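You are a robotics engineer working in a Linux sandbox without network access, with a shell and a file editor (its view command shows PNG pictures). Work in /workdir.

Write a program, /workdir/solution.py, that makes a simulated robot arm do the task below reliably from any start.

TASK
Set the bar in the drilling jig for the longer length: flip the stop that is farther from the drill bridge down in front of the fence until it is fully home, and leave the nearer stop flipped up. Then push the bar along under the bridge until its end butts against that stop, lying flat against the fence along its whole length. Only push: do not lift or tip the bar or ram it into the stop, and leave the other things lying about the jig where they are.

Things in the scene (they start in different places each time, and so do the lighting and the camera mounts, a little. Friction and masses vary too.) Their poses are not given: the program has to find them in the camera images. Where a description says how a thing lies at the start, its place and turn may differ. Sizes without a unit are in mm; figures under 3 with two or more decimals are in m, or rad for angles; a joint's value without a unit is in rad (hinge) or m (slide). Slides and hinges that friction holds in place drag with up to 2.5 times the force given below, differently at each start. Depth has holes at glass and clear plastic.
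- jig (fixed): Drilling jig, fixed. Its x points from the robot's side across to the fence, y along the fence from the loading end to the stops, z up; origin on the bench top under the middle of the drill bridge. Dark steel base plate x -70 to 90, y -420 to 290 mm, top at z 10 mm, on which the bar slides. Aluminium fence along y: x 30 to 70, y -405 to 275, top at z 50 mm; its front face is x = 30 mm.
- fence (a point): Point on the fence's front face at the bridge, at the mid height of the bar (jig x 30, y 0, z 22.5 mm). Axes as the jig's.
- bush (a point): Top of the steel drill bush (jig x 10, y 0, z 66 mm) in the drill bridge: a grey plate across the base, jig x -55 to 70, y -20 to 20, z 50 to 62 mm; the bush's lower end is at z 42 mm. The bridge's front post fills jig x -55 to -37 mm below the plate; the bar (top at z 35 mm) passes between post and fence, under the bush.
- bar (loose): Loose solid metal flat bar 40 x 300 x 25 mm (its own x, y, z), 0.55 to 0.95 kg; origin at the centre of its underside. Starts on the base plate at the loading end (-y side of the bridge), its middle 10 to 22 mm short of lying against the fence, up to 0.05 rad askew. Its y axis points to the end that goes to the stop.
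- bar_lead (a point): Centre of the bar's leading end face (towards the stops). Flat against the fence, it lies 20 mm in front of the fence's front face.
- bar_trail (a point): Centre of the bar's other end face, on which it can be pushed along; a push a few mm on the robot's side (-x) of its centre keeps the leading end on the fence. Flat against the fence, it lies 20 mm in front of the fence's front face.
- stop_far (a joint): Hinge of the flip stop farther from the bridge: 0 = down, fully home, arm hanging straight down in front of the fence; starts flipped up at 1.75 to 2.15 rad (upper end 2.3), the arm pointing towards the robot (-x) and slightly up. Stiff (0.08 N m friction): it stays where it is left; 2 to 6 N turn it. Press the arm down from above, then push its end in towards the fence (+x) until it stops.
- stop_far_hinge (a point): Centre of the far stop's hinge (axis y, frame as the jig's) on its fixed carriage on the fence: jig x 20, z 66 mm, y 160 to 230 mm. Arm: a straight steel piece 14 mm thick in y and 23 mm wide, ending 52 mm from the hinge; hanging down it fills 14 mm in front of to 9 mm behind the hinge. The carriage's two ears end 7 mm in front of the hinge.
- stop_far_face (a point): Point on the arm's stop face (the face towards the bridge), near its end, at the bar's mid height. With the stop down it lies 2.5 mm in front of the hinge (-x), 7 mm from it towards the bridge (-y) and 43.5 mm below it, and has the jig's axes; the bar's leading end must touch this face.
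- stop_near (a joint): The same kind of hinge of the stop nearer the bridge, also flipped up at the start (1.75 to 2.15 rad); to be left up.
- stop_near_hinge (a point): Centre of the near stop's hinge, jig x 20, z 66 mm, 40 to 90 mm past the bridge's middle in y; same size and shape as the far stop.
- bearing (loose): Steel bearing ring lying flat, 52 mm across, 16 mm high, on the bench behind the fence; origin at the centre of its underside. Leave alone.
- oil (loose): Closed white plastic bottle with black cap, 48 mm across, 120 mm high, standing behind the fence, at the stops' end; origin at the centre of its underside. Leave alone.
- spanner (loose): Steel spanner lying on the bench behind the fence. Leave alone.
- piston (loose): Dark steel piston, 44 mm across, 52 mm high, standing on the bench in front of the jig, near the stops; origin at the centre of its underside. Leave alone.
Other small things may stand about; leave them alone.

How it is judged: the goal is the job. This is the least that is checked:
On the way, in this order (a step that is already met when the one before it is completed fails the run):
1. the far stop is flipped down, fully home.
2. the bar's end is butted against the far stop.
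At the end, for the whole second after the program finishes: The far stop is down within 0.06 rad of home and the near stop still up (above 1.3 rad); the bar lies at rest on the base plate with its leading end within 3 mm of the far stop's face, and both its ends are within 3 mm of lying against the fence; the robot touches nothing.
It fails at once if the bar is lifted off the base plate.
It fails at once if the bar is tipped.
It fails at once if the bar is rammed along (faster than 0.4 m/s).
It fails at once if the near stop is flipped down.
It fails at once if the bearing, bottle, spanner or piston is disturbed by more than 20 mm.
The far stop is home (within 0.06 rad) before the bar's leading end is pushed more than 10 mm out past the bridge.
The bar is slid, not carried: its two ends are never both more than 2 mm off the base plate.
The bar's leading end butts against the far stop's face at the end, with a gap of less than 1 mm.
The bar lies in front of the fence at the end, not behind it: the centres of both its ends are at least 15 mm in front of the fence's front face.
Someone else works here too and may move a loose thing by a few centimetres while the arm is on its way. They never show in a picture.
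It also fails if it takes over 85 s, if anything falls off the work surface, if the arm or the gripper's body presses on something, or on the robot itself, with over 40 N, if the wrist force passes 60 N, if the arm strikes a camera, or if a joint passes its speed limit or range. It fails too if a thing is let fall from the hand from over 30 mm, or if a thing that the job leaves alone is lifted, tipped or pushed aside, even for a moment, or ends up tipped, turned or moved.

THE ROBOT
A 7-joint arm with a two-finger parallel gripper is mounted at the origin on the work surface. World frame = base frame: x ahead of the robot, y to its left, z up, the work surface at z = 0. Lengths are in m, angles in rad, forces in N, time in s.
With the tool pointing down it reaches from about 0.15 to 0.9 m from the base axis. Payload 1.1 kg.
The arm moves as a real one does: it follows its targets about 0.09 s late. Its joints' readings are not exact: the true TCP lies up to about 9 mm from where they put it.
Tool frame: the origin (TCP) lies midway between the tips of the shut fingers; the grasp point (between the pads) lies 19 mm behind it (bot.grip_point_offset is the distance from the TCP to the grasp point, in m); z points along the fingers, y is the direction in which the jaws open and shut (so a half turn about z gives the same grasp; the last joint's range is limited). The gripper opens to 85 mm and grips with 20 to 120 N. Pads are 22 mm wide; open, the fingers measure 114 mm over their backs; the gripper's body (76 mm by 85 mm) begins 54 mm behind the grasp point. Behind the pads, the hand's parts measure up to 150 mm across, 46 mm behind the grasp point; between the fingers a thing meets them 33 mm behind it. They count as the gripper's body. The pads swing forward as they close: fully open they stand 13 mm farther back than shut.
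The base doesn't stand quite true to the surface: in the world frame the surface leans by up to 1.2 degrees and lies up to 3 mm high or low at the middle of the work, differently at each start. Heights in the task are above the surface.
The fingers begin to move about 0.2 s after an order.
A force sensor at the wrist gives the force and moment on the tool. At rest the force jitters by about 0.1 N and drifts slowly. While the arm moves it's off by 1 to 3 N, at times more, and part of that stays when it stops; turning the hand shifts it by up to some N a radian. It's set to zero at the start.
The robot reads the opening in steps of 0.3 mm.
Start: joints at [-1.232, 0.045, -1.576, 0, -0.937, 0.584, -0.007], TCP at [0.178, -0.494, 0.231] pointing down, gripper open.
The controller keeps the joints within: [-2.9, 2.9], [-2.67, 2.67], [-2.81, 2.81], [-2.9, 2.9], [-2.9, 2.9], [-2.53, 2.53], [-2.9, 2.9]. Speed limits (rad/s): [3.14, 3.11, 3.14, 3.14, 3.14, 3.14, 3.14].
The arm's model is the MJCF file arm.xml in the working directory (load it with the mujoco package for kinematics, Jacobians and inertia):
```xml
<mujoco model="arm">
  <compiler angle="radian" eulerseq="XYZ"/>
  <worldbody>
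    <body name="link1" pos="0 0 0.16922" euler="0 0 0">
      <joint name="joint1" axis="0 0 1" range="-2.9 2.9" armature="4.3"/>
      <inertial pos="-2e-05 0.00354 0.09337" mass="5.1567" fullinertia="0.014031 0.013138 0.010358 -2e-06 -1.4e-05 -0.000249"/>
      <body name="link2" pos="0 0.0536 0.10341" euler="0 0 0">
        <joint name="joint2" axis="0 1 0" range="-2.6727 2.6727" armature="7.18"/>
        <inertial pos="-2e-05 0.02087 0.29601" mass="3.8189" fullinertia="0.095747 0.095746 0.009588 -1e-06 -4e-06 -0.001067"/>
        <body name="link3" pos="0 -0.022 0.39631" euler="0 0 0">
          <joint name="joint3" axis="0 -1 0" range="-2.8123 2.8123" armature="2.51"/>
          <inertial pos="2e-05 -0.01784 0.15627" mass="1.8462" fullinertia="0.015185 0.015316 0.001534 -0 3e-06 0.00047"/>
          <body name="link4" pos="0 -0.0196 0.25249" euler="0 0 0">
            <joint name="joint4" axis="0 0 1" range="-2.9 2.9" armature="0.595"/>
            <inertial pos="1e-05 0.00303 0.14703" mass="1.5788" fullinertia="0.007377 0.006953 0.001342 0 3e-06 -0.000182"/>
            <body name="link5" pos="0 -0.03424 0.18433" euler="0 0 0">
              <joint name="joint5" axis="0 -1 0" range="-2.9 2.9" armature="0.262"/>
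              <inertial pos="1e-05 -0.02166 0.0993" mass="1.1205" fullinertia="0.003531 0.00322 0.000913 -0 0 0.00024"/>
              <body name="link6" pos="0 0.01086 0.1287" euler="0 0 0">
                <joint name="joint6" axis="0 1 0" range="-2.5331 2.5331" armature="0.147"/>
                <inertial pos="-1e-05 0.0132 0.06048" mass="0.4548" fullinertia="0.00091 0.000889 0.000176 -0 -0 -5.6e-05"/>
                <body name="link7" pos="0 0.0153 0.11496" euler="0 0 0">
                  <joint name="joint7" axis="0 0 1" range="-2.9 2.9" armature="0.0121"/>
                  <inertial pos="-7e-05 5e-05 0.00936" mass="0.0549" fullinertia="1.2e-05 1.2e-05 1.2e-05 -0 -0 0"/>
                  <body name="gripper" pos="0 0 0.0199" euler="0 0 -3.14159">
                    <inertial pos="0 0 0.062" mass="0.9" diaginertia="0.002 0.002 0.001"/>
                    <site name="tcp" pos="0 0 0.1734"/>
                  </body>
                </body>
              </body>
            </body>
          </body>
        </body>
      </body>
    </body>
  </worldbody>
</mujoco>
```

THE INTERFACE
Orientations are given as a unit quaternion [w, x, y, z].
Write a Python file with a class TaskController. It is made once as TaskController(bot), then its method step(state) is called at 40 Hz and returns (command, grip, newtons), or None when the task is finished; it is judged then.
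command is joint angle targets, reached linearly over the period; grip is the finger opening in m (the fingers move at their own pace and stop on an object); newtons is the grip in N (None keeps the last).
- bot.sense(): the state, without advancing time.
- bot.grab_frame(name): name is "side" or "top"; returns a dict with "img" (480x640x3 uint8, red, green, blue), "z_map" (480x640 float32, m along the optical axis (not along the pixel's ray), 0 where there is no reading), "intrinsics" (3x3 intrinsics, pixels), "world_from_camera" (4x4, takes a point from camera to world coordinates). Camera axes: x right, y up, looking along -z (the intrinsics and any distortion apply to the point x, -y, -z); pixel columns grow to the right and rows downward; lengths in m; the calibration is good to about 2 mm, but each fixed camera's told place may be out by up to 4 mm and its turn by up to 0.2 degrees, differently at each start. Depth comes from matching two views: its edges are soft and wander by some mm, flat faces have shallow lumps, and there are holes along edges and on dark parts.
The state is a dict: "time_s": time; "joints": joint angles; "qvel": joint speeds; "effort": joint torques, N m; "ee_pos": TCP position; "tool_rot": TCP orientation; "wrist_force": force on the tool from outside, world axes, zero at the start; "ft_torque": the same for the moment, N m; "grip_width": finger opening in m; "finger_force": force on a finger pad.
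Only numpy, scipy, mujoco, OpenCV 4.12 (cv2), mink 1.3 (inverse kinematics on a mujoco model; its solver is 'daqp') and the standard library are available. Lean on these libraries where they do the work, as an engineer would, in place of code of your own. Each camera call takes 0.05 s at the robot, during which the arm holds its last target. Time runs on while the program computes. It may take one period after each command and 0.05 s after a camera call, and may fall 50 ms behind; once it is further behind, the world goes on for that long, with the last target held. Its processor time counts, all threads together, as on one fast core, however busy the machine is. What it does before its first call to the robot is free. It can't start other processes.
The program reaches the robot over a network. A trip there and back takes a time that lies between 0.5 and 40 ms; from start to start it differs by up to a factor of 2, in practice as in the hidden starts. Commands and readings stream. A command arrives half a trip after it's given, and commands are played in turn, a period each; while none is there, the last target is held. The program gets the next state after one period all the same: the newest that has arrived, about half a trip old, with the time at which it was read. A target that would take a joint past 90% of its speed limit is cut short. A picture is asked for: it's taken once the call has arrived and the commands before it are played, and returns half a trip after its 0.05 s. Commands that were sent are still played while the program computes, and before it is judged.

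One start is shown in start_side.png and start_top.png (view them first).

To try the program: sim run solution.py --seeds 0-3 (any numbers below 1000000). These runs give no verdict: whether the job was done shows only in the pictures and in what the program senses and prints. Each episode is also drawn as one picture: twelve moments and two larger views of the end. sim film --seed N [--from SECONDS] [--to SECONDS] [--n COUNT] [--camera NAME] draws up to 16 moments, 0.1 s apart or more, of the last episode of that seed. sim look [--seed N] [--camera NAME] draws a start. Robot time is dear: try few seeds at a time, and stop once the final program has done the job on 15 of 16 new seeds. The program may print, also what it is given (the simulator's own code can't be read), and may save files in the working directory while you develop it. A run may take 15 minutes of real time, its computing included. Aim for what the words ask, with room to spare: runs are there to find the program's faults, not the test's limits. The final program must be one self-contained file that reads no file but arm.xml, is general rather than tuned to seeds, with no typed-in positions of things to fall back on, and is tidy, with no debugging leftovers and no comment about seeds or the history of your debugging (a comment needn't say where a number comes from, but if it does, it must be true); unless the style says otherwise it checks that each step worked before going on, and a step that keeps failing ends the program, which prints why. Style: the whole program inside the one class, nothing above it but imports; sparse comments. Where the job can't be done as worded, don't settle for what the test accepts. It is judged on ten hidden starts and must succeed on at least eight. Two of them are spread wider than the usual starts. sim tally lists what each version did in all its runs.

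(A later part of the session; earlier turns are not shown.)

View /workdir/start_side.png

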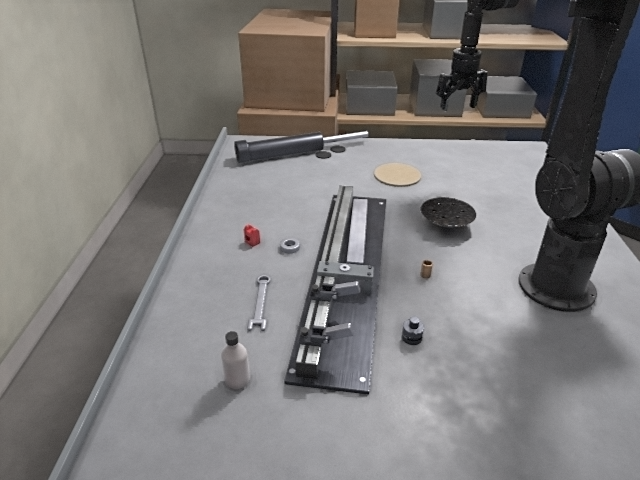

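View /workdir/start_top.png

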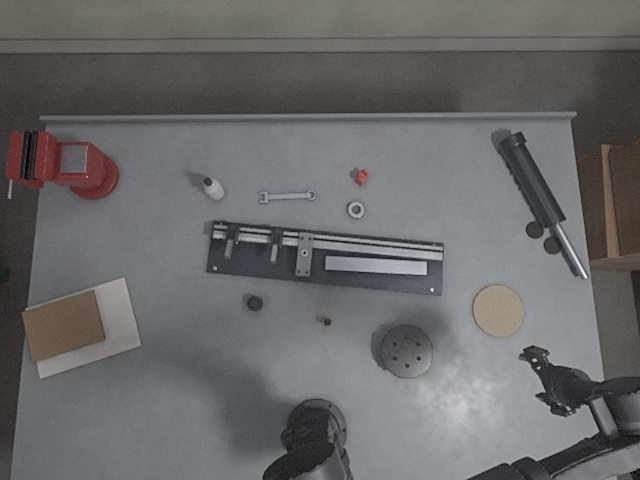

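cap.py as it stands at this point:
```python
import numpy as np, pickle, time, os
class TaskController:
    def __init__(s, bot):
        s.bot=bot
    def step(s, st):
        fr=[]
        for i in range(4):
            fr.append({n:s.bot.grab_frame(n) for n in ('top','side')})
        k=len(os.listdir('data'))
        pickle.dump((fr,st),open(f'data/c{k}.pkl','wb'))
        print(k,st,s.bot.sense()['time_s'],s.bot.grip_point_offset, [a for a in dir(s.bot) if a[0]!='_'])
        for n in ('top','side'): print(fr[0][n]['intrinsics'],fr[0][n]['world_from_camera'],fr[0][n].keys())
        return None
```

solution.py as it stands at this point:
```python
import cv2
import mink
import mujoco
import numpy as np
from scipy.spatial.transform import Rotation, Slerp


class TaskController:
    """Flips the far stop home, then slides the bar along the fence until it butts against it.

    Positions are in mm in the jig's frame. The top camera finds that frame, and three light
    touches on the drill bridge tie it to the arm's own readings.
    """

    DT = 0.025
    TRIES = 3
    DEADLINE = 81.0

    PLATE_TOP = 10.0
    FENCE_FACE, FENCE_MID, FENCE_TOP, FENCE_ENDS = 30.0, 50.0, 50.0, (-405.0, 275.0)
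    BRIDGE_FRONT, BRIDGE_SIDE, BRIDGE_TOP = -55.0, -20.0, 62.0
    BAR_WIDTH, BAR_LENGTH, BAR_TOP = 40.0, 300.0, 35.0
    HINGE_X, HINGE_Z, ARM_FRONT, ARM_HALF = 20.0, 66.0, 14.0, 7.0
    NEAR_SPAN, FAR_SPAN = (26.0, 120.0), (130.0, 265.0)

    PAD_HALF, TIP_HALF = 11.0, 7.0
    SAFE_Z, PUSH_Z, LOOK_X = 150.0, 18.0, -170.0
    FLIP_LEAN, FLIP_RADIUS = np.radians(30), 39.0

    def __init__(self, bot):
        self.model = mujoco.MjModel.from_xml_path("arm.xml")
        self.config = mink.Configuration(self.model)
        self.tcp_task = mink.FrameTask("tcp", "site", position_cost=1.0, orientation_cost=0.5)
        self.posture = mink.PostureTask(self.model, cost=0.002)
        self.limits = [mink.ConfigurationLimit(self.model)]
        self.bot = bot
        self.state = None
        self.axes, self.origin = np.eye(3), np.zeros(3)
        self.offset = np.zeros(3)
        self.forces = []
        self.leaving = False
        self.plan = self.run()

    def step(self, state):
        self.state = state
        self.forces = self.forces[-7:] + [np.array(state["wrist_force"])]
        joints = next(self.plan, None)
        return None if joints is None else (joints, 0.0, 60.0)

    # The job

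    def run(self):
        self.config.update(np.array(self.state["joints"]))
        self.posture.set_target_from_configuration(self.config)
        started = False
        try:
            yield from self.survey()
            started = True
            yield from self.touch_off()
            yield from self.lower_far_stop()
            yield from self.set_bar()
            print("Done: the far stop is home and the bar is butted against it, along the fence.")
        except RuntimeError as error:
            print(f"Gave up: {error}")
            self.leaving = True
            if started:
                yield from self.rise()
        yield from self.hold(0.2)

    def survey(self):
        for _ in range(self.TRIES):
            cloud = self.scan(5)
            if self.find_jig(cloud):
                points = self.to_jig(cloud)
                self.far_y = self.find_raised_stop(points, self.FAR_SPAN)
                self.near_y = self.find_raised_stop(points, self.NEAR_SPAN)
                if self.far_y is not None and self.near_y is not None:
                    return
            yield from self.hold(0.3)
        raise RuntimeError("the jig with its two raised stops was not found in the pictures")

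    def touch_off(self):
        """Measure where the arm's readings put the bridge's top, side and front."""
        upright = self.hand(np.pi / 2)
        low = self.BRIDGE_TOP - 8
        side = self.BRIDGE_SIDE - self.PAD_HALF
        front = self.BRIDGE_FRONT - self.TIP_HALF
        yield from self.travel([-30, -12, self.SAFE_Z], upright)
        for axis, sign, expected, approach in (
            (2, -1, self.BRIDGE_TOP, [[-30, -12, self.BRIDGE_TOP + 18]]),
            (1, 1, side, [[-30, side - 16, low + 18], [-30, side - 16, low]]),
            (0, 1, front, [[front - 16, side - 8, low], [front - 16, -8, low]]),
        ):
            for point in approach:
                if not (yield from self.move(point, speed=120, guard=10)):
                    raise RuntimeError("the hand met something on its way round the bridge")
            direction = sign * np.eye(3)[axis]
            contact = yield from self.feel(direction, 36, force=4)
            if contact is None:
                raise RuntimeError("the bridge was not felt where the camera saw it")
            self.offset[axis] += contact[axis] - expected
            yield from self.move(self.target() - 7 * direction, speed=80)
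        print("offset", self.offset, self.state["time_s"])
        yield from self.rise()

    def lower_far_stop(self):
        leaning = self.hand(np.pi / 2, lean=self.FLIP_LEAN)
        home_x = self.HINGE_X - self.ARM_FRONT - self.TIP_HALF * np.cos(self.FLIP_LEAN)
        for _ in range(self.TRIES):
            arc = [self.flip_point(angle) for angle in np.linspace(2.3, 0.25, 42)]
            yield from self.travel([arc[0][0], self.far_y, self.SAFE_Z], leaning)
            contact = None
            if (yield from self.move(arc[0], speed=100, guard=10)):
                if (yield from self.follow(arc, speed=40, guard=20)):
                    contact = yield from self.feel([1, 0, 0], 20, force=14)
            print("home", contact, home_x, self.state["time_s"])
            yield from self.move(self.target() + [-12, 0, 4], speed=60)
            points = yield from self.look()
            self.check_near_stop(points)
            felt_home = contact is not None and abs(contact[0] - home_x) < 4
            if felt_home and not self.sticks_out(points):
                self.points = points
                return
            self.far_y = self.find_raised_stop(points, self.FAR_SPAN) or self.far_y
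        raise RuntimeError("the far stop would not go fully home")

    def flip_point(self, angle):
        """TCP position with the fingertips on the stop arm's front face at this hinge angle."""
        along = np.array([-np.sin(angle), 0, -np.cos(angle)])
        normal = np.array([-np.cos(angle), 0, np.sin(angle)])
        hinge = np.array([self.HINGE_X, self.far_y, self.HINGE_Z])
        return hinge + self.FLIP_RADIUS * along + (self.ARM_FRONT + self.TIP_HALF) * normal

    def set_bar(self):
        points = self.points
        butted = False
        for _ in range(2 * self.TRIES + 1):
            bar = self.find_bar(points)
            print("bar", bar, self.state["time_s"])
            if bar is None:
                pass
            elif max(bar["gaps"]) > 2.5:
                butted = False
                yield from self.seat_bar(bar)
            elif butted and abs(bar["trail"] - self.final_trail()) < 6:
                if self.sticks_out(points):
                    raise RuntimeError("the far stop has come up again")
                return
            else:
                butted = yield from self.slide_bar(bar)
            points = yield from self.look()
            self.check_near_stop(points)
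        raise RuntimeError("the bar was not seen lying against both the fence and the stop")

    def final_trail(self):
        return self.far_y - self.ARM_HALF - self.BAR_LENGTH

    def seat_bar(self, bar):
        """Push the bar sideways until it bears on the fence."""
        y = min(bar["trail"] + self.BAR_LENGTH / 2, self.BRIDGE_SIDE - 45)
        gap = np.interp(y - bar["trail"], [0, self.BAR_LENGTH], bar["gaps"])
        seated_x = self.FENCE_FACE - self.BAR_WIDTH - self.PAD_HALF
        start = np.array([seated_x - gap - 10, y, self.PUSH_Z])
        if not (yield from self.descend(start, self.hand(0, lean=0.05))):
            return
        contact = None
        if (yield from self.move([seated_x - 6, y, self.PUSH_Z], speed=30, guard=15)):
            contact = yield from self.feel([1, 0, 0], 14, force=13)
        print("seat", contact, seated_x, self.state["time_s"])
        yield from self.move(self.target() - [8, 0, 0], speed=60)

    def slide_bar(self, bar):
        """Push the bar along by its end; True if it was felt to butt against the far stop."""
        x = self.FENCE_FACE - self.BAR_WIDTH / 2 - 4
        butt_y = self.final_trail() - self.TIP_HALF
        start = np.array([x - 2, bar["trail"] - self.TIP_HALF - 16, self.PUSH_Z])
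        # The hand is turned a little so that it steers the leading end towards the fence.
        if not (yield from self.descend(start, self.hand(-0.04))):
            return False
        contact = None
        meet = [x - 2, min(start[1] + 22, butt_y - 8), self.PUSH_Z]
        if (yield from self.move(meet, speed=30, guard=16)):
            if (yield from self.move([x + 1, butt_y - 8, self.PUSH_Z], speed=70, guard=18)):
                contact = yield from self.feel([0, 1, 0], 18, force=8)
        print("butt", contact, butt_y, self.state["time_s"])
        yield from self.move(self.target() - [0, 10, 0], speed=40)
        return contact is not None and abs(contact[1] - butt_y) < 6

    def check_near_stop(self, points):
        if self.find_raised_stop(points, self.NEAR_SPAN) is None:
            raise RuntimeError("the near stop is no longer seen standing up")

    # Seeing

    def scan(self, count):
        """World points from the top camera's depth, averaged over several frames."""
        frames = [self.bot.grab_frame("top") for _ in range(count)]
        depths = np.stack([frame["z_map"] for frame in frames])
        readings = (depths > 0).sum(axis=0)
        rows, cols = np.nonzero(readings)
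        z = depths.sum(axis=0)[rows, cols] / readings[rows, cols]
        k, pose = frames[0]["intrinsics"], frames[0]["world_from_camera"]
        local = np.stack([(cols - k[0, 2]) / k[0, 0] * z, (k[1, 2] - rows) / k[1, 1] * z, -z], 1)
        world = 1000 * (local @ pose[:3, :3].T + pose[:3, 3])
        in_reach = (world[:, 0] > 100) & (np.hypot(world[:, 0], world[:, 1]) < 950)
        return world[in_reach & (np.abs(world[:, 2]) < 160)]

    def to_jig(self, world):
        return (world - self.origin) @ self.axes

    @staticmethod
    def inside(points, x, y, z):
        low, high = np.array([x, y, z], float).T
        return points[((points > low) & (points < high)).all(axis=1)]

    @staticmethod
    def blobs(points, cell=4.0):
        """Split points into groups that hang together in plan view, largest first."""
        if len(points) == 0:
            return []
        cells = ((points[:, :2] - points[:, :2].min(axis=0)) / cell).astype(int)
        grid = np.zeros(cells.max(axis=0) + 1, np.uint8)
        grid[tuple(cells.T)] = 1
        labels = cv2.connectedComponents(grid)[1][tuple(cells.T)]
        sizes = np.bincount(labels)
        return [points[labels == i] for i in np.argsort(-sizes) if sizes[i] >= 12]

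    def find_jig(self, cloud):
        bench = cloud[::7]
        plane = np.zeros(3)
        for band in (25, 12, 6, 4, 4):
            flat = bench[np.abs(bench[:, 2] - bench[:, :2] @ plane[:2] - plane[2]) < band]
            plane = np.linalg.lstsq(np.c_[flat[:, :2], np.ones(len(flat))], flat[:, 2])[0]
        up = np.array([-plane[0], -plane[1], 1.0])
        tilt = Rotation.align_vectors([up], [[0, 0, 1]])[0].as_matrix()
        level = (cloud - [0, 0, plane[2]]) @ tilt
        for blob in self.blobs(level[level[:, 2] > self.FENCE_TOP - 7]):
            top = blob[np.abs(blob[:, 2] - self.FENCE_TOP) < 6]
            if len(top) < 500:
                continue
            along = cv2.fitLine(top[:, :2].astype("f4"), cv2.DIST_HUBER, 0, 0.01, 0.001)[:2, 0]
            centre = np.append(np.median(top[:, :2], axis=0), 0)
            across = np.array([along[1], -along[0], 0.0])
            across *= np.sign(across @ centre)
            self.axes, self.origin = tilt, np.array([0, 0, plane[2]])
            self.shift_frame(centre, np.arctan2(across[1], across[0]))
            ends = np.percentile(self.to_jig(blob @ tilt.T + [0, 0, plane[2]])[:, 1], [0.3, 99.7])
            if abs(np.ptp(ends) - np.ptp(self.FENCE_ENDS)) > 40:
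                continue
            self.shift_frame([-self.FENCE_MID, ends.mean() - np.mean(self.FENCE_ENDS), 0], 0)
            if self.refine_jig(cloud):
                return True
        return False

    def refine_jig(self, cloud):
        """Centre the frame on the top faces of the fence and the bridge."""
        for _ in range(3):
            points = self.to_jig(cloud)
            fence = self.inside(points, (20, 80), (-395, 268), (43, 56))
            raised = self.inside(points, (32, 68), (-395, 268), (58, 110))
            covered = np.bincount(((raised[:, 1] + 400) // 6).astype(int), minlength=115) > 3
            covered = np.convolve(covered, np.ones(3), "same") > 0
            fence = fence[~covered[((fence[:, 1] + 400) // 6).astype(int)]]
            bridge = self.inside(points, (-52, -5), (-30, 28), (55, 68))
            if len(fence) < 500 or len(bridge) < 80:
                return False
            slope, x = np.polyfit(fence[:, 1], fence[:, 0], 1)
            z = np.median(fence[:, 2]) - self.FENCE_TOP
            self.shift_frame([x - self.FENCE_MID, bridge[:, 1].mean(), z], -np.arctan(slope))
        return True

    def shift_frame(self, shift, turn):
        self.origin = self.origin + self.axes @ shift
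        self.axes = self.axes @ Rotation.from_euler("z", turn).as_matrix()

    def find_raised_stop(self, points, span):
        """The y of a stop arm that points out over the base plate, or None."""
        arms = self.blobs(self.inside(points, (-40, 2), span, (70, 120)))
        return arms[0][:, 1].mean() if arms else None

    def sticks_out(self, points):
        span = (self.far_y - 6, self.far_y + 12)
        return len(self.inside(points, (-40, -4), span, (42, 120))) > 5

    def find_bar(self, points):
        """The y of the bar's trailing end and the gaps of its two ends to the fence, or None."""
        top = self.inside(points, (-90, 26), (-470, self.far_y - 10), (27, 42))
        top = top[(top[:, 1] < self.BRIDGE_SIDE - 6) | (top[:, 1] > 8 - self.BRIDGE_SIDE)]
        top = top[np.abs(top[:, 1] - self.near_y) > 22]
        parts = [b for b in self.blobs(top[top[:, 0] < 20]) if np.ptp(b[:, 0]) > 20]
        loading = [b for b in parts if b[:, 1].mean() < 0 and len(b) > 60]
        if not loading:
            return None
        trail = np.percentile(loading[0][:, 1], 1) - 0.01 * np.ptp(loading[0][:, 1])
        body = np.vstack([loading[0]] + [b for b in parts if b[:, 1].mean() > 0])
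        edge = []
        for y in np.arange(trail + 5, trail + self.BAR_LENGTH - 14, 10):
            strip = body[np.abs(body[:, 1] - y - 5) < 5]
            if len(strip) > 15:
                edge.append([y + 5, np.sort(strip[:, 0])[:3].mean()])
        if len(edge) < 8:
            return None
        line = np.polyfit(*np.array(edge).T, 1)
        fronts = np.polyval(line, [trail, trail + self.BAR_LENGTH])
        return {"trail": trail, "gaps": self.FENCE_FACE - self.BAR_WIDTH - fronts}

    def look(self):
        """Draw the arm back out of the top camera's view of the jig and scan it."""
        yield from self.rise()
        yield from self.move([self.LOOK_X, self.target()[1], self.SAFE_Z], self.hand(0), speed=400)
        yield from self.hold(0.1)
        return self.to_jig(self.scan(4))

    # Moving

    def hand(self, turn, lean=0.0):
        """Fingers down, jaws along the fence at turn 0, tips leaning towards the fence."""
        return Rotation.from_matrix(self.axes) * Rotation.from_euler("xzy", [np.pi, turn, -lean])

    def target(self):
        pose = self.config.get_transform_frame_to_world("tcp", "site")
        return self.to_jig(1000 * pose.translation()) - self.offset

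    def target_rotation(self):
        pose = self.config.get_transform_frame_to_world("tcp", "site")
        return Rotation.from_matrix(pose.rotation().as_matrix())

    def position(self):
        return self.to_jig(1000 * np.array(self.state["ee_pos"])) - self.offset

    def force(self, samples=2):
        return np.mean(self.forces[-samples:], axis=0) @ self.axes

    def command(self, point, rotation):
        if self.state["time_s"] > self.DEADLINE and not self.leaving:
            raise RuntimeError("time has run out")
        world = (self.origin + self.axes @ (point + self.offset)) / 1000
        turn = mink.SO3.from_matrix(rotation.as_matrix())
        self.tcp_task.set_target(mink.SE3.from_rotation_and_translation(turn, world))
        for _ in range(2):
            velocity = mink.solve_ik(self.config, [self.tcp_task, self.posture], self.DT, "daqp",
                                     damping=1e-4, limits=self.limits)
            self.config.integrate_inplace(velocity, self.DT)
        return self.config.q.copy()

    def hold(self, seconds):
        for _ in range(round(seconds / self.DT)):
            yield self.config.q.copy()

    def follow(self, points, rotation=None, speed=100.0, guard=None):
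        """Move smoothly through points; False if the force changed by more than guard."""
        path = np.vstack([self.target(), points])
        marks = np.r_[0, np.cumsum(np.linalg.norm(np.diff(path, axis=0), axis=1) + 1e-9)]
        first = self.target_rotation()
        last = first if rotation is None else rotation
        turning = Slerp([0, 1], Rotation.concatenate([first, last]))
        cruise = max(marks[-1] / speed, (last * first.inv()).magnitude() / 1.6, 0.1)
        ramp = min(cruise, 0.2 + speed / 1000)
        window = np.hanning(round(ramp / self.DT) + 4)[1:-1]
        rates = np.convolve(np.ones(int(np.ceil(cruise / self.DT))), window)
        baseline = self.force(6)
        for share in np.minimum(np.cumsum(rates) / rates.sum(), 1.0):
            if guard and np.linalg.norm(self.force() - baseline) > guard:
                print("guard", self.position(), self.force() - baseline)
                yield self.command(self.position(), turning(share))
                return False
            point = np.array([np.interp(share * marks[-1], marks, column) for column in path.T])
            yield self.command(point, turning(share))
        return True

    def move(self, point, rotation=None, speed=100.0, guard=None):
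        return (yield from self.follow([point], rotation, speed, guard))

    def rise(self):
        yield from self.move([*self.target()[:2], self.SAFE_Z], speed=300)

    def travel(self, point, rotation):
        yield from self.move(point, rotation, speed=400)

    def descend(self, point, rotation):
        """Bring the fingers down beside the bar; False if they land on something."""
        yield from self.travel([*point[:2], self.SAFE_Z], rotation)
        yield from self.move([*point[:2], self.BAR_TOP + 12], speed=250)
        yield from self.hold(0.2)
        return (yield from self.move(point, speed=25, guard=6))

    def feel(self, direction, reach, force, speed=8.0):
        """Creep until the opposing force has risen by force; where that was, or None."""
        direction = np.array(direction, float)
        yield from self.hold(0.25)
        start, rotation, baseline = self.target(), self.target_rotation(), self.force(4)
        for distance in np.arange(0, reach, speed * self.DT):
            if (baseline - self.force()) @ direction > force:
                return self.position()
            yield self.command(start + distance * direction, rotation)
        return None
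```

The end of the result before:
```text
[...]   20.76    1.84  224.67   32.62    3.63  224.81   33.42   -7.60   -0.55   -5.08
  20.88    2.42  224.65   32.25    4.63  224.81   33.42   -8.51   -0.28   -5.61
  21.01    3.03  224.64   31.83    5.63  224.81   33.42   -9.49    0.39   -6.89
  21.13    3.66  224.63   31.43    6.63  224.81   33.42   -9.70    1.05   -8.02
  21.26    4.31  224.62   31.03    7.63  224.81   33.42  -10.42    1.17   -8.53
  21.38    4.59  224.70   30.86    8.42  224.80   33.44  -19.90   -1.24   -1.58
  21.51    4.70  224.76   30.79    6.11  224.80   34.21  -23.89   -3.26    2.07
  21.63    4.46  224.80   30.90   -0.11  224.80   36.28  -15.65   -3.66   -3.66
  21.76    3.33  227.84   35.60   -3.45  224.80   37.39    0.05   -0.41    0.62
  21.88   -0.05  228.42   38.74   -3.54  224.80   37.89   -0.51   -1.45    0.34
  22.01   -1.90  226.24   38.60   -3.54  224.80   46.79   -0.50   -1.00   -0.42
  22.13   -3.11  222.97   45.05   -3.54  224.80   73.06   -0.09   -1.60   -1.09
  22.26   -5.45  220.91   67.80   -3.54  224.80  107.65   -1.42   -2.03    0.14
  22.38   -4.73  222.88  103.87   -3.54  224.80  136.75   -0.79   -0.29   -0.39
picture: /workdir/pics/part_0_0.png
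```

```bash
cd /workdir; cat > fin.txt <<'E'

import pickle
_Base = TaskController
class TaskController(_Base):
    def run(s):
        s.config.update(np.array(s.state["joints"])); s.posture.set_target_from_configuration(s.config)
        yield from s.survey()
        s.axes,s.origin=np.eye(3),np.zeros(3)
        yield from s.move([400,0,330],s.hand(np.pi/2),speed=400)
        out=[]
        for turn in (np.pi/2,0):
            yield from s.move([500,600,430],s.hand(turn),speed=400)
            yield from s.hold(.8)
            out.append((s.bot.grab_frame('side'),s.state))
        pickle.dump(out,open('logs/fin.pkl','wb'))
E
cat solution.py fin.txt > dev2.py; sim run dev2.py --seeds 0; cat > f.py <<'E'
import pickle,numpy as np,cv2
o=[]
for f,st in pickle.load(open('logs/fin.pkl','rb')):
    M=f['world_from_camera'];K=f['intrinsics'];S=5
    im=cv2.resize((255*(f['img'][...,::-1]/255)**.6).astype('u1'),None,fx=S,fy=S,interpolation=cv2.INTER_CUBIC)
    def pr(w):
        l=(np.array(w)-M[:3,3])@M[:3,:3];return tuple(int((a+.5)*S) for a in (K[0,2]+K[0,0]*l[0]/-l[2],K[1,2]+K[1,1]*l[1]/l[2]))
    p=st['ee_pos']
    for dz in range(0,101,10):
        for dx in range(-60,61,10): cv2.circle(im,pr(p+np.array([dx,0,dz])/1000),2,(0,0,255),-1)
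    u,v=pr(p);o.append(im[max(v-750,0):v+150,u-480:u+480])
cv2.imwrite('pics/t.png',np.hstack([a[-min(len(b) for b in o):] for a in o]))
E
python f.py
```

View /workdir/pics/t.png

```text
seed 0: ran (9.69 s, 0.1 s of it while the program computed)
  peaks (forces smoothed over 0.04 s; joint_speed as a share of its limit): {'wrist_N': 1.1, 'joint_speed': 0.48}
seed 0 drawn, picture: /workdir/pics/film_8_0.png
1 run
```

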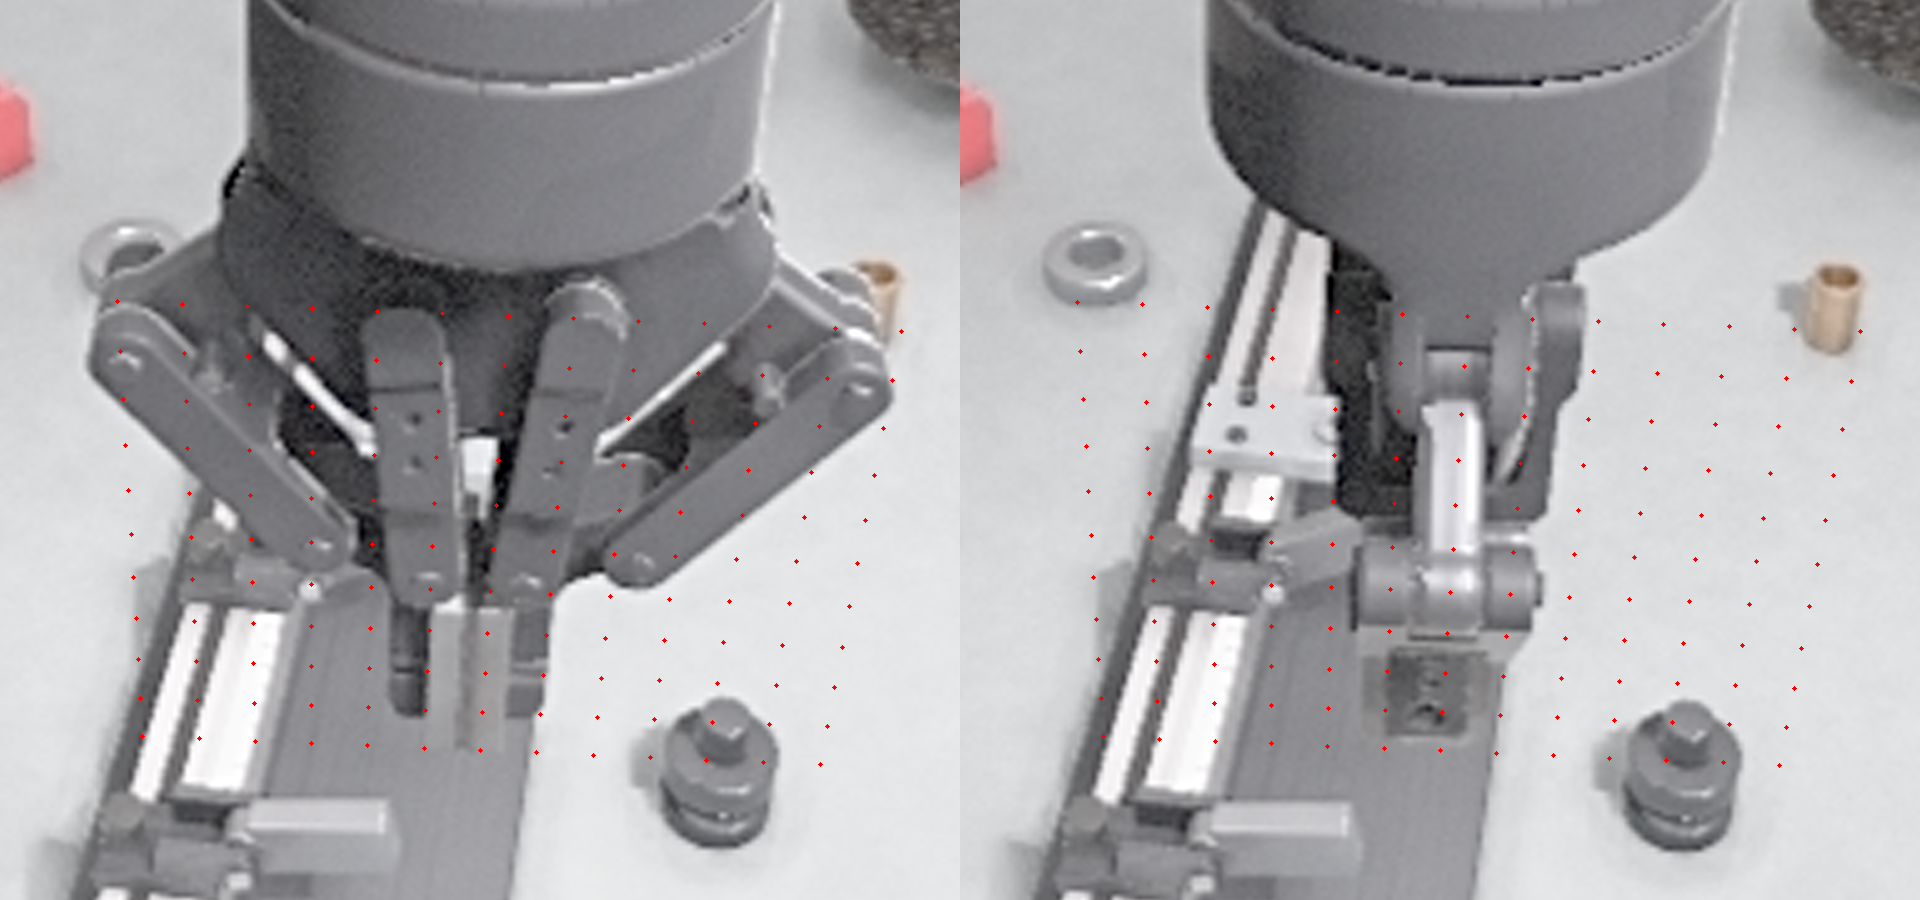

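```bash
cd /workdir; python - <<'E'
s=open('solution.py').read()
def rep(a,b):
    global s
    assert s.count(a)==1,a
    s=s.replace(a,b)
rep('''    PAD_HALF, TIP_HALF = 11.0, 7.0
''','''    PAD_HALF = 11.0
    # Outline of the shut fingers' backs: (distance from the tool axis, distance behind the TCP).
    FINGER_BACK = np.array([[7.0, 0.0], [13.5, 6.0], [31.0, 45.0]])
''')
rep("FLIP_LEAN, FLIP_RADIUS = np.radians(30), 39.0","FLIP_LEAN = np.radians(30)")
a=s.index("        upright = self.hand(np.pi / 2)");b=s.index("            direction = sign")
s=s[:a]+'''        across, along = self.hand(np.pi / 2), self.hand(0)
        low = self.BRIDGE_TOP - 8
        side = self.BRIDGE_SIDE - self.PAD_HALF
        front = self.BRIDGE_FRONT - self.PAD_HALF
        yield from self.travel([-30, -12, self.SAFE_Z], across)
        for axis, sign, expected, rotation, approach in (
            (2, -1, self.BRIDGE_TOP, across, [[-30, -12, self.BRIDGE_TOP + 17]]),
            (1, 1, side, across, [[-30, side - 16, low + 18], [-30, side - 16, low]]),
            (0, 1, front, along, [[-55, side - 10, low + 24], [front - 16, -8, low + 24],
                                  [front - 16, -8, low]]),
        ):
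            if not (yield from self.follow(approach, rotation, speed=100, guard=10)):
                raise RuntimeError("the hand met something on its way round the bridge")
'''+s[b:]
rep('''(0, 1, front, along, [[-55, side - 10, low + 24], [front - 16, -8, low + 24],
                                  [front - 16, -8, low]]),''','''(0, 1, front, along, [[-30, side - 10, low + 22], [front - 16, -12, low + 22],
                                  [front - 16, -12, low]]),''')
rep("home_x = self.HINGE_X - self.ARM_FRONT - self.TIP_HALF * np.cos(self.FLIP_LEAN)","home_x = self.flip_point(0.0)[0]")
rep("np.linspace(2.3, 0.25, 42)","np.linspace(2.4, 0.2, 45)")
rep("self.feel([1, 0, 0], 20, force=14)","self.feel([0.9, 0, -0.43], 18, force=13)")
rep('''        return hinge + self.FLIP_RADIUS * along + (self.ARM_FRONT + self.TIP_HALF) * normal
''','''        width, depth = self.FINGER_BACK[:2].T
        skew = angle + self.FLIP_LEAN
        bulge = np.max(width * abs(np.cos(skew)) - depth * np.sin(skew))
        radius = np.interp(angle, [0, 2], [44, 35])
        return hinge + radius * along + (self.ARM_FRONT + bulge) * normal
''')
rep('''        butt_y = self.final_trail() - self.TIP_HALF
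''','''        finger = np.interp(self.BAR_TOP - self.PUSH_Z, *self.FINGER_BACK.T[::-1])
        butt_y = self.final_trail() - finger
''')
rep('bar["trail"] - self.TIP_HALF - 16','bar["trail"] - finger - 14')
rep("start[1] + 22","start[1] + 20")
open('solution.py','w').write(s)
E
cat solution.py tail.txt > dev.py; sim run dev.py --seeds 0
```

```text
seed 0: stopped at 82.38 s: the program stopped with an error, or used up its computing time (82.38 s, 0.06 s of it while the program computed)
  peaks (forces smoothed over 0.04 s; joint_speed as a share of its limit): {'wrist_N': 23.97, 'joint_speed': 0.5}
  printed:
    Traceback (most recent call last):
      File "/workdir/dev.py", line 422, in step
        pickle.dump(dict(log=np.array(s.log),fr=fr,side=side,axes=s.axes,origin=s.origin,far=s.far_y,near=s.near_y),open(name,'wb'))
        ~~~~~~~~~~~^^^^^^^^^^^^^^^^^^^^^^^^^^^^^^^^^^^^^^^^^^^^^^^^^^^^^^^^^^^^^^^^^^^^^^^^^^^^^^^^^^^^^^^^^^^^^^^^^^^^^^^^^^^^^^^^^
    OSError: [Errno 27] File too large
    offset [-6.2  1.5 -4.2] 14.1417
    home [ -0.5 224.8  23.5] -2.691342951089922 21.6167
    bar {'trail': np.float64(-380.76171086659957), 'gaps': array([ 9.3, 11.5])} 24.6667
    seat [ -19.2 -230.4   17.7] -21.0 31.8917
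    bar {'trail': np.float64(-380.41490597957795), 'gaps': array([-3.7, -3.2])} 33.9917
    butt [  6.9 -94.4  18. ] -100.61446495552212 45.7417
    bar {'trail': np.float64(-81.04082169478917), 'gaps': array([-2. , -2.9])} 48.2417
    butt [  6.7 -94.4  18. ] -100.61446495552212 54.7417
    bar {'trail': np.float64(-80.99904508754318), 'gaps': array([-2.2, -3.1])} 57.2417
    butt [  6.8 -94.4  18. ] -100.61446495552212 63.7167
    bar {'trail': np.float64(-81.40321037174407), 'gaps': array([-2.3, -3. ])} 66.2167
    butt [  6.8 -94.4  18. ] -100.61446495552212 72.7417
    bar {'trail': np.float64(-81.03771154769157), 'gaps': array([-2. , -2.6])} 75.2417
    Gave up: time has run out
    logs/522_115.pkl
seed 0 drawn, picture: /workdir/pics/film_9_0.png
1 run
```

View /workdir/pics/film_9_0.png

```bash
cd /workdir; ls -l logs; rm logs/522_115.pkl
python - <<'E'
t=open('tail.txt').read()
t=t.replace("fr=s.bot.frames\n","fr=s.bot.frames[-4:]\n").replace("fr=fr,","fr=fr,clouds=s.clouds,").replace("s.log=[]","s.log=[]; s.clouds=[]").replace("range(3)]","range(2)]")
t=t.replace("    def step(s, st):","    def scan(s,n):\n        c=super().scan(n); s.clouds.append(c[(c[:,0]>300)&(c[:,0]<800)&(abs(c[:,1])<600)].astype('f4')); return c\n    def step(s, st):")
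open('tail.txt','w').write(t)
s=open('solution.py').read()
def rep(a,b):
    global s
    assert s.count(a)==1,a
    s=s.replace(a,b)
rep('''    PAD_HALF = 11.0
''','''    PAD_HALF, FINGER_HALF = 11.0, 13.5
''')
rep("[[7.0, 0.0], [13.5, 6.0], [31.0, 45.0]]","[[7.0, 0.0], [FINGER_HALF, 6.0]]")
rep("FINGER_BACK[:2].T","FINGER_BACK.T")
rep('''        finger = np.interp(self.BAR_TOP - self.PUSH_Z, *self.FINGER_BACK.T[::-1])
        butt_y = self.final_trail() - finger
''','''        butt_y = self.final_trail() - self.FINGER_HALF
''')
rep('- finger - 14','- self.FINGER_HALF - 14')
open('solution.py','w').write(s)
E
cat solution.py tail.txt > dev.py; sim run dev.py --seeds 1-4
```

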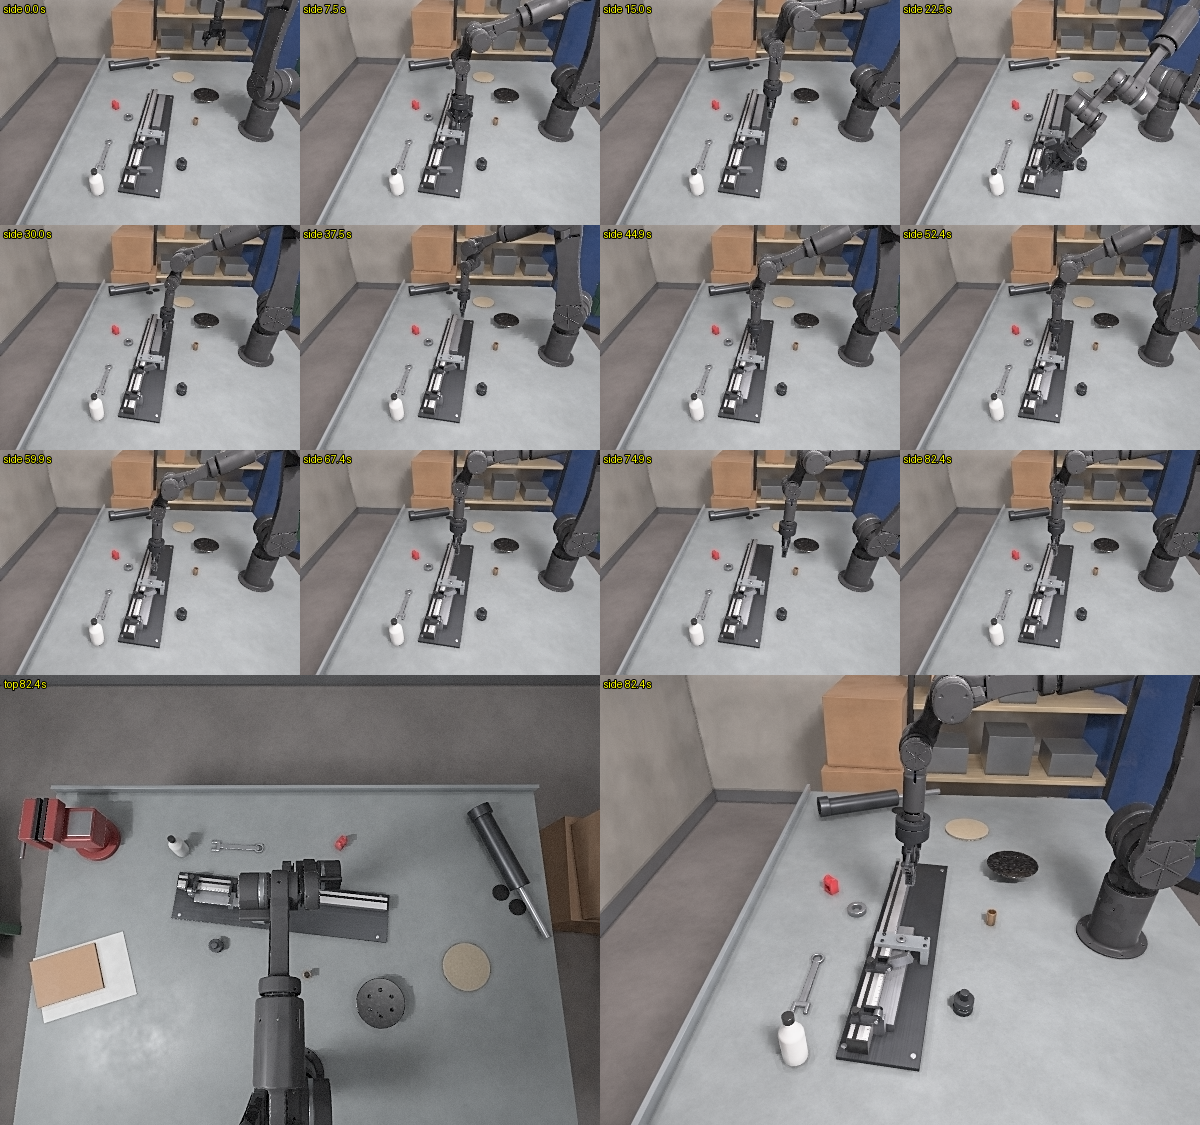

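```text
total 69740
-rw-r--r-- 1 agent agent 67108864 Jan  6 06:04 522_115.pkl
-rw-r--r-- 1 agent agent  4302929 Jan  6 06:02 fin.pkl
seed 1: ran (48.81 s, 0.05 s of it while the program computed)
  peaks (forces smoothed over 0.04 s; joint_speed as a share of its limit): {'wrist_N': 31.49, 'joint_speed': 0.48}
  printed:
    offset [ 2.  -2.3 -3. ] 14.7417
    home [ -0.8 162.9  23.2] -2.691342951089922 22.2417
    bar {'trail': np.float64(-356.0227652310359), 'gaps': array([23.2, 16.1])} 25.2917
    seat [ -19.5 -206.1   18. ] -21.0 32.5667
    bar {'trail': np.float64(-355.760155792111), 'gaps': array([-4.1, -2.3])} 34.6667
    butt [   7.2 -157.7   18.1] -156.8868404116977 44.3
    bar {'trail': np.float64(-143.68308065264833), 'gaps': array([-1.9, -3.6])} 46.8
    Done: the far stop is home and the bar is butted against it, along the fence.
    logs/532_23.pkl
seed 2: ran (49.53 s, 0.05 s of it while the program computed)
  peaks (forces smoothed over 0.04 s; joint_speed as a share of its limit): {'wrist_N': 27.69, 'joint_speed': 0.5}
  printed:
    offset [-5.8  2.7 -7.3] 14.6333
    home [  0.3 204.1  23.2] -2.691342951089922 22.2083
    bar {'trail': np.float64(-363.8950873944196), 'gaps': array([11.9, 15.9])} 25.2583
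    seat [ -20.1 -213.6   17.9] -21.0 32.3167
    bar {'trail': np.float64(-363.65544537177743), 'gaps': array([-3.6, -2.3])} 34.4167
    butt [   7.1 -113.7   18.1] -116.15412670842267 45.1167
    bar {'trail': np.float64(-100.63087611962067), 'gaps': array([-3.9, -2.7])} 47.6167
    Done: the far stop is home and the bar is butted against it, along the fence.
    logs/503_45.pkl
seed 3: ran (50.27 s)
  peaks (forces smoothed over 0.04 s; joint_speed as a share of its limit): {'wrist_N': 27.76, 'joint_speed': 0.48}
  printed:
    offset [-0.9  6.5 -7.2] 15.8333
    home [ -1.1 167.5  23.6] -2.691342951089922 23.2583
    bar {'trail': np.float64(-367.8556762823164), 'gaps': array([25.1, 11.7])} 26.3083
    seat [ -19.4 -217.9   18. ] -21.0 33.5667
    bar {'trail': np.float64(-364.75866610019216), 'gaps': array([-4.6, -2.4])} 35.6667
    butt [   7.1 -151.6   18.1] -152.50441474810714 45.7833
    bar {'trail': np.float64(-139.17113976952854), 'gaps': array([-2.7, -3.1])} 48.2833
    Done: the far stop is home and the bar is butted against it, along the fence.
    logs/576_-53.pkl
seed 4: ran (49.93 s, 0.06 s of it while the program computed)
  peaks (forces smoothed over 0.04 s; joint_speed as a share of its limit): {'wrist_N': 25.82, 'joint_speed': 0.5}
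  printed:
    offset [ 0.1  5.6 -0.9] 15.0417
    home [ -1.2 197.8  21.8] -2.691342951089922 22.6417
    bar {'trail': np.float64(-361.4660533858777), 'gaps': array([ 3.3, 37.8])} 25.6917
    seat [ -18.8 -211.3   17.9] -21.0 33.1667
    bar {'trail': np.float64(-362.31571665356677), 'gaps': array([-5.6, -2.4])} 35.2667
    butt [   7.  -121.4   18.1] -121.15371236699593 45.475
    bar {'trail': np.float64(-107.66514187898392), 'gaps': array([-3. , -3.5])} 47.975
    Done: the far stop is home and the bar is butted against it, along the fence.
    logs/539_79.pkl
seed 1 drawn, picture: /workdir/pics/film_13_1.png
seed 2 drawn, picture: /workdir/pics/film_13_2.png
seed 3 drawn, picture: /workdir/pics/film_13_3.png
seed 4 drawn, picture: /workdir/pics/film_13_4.png
4 run
```

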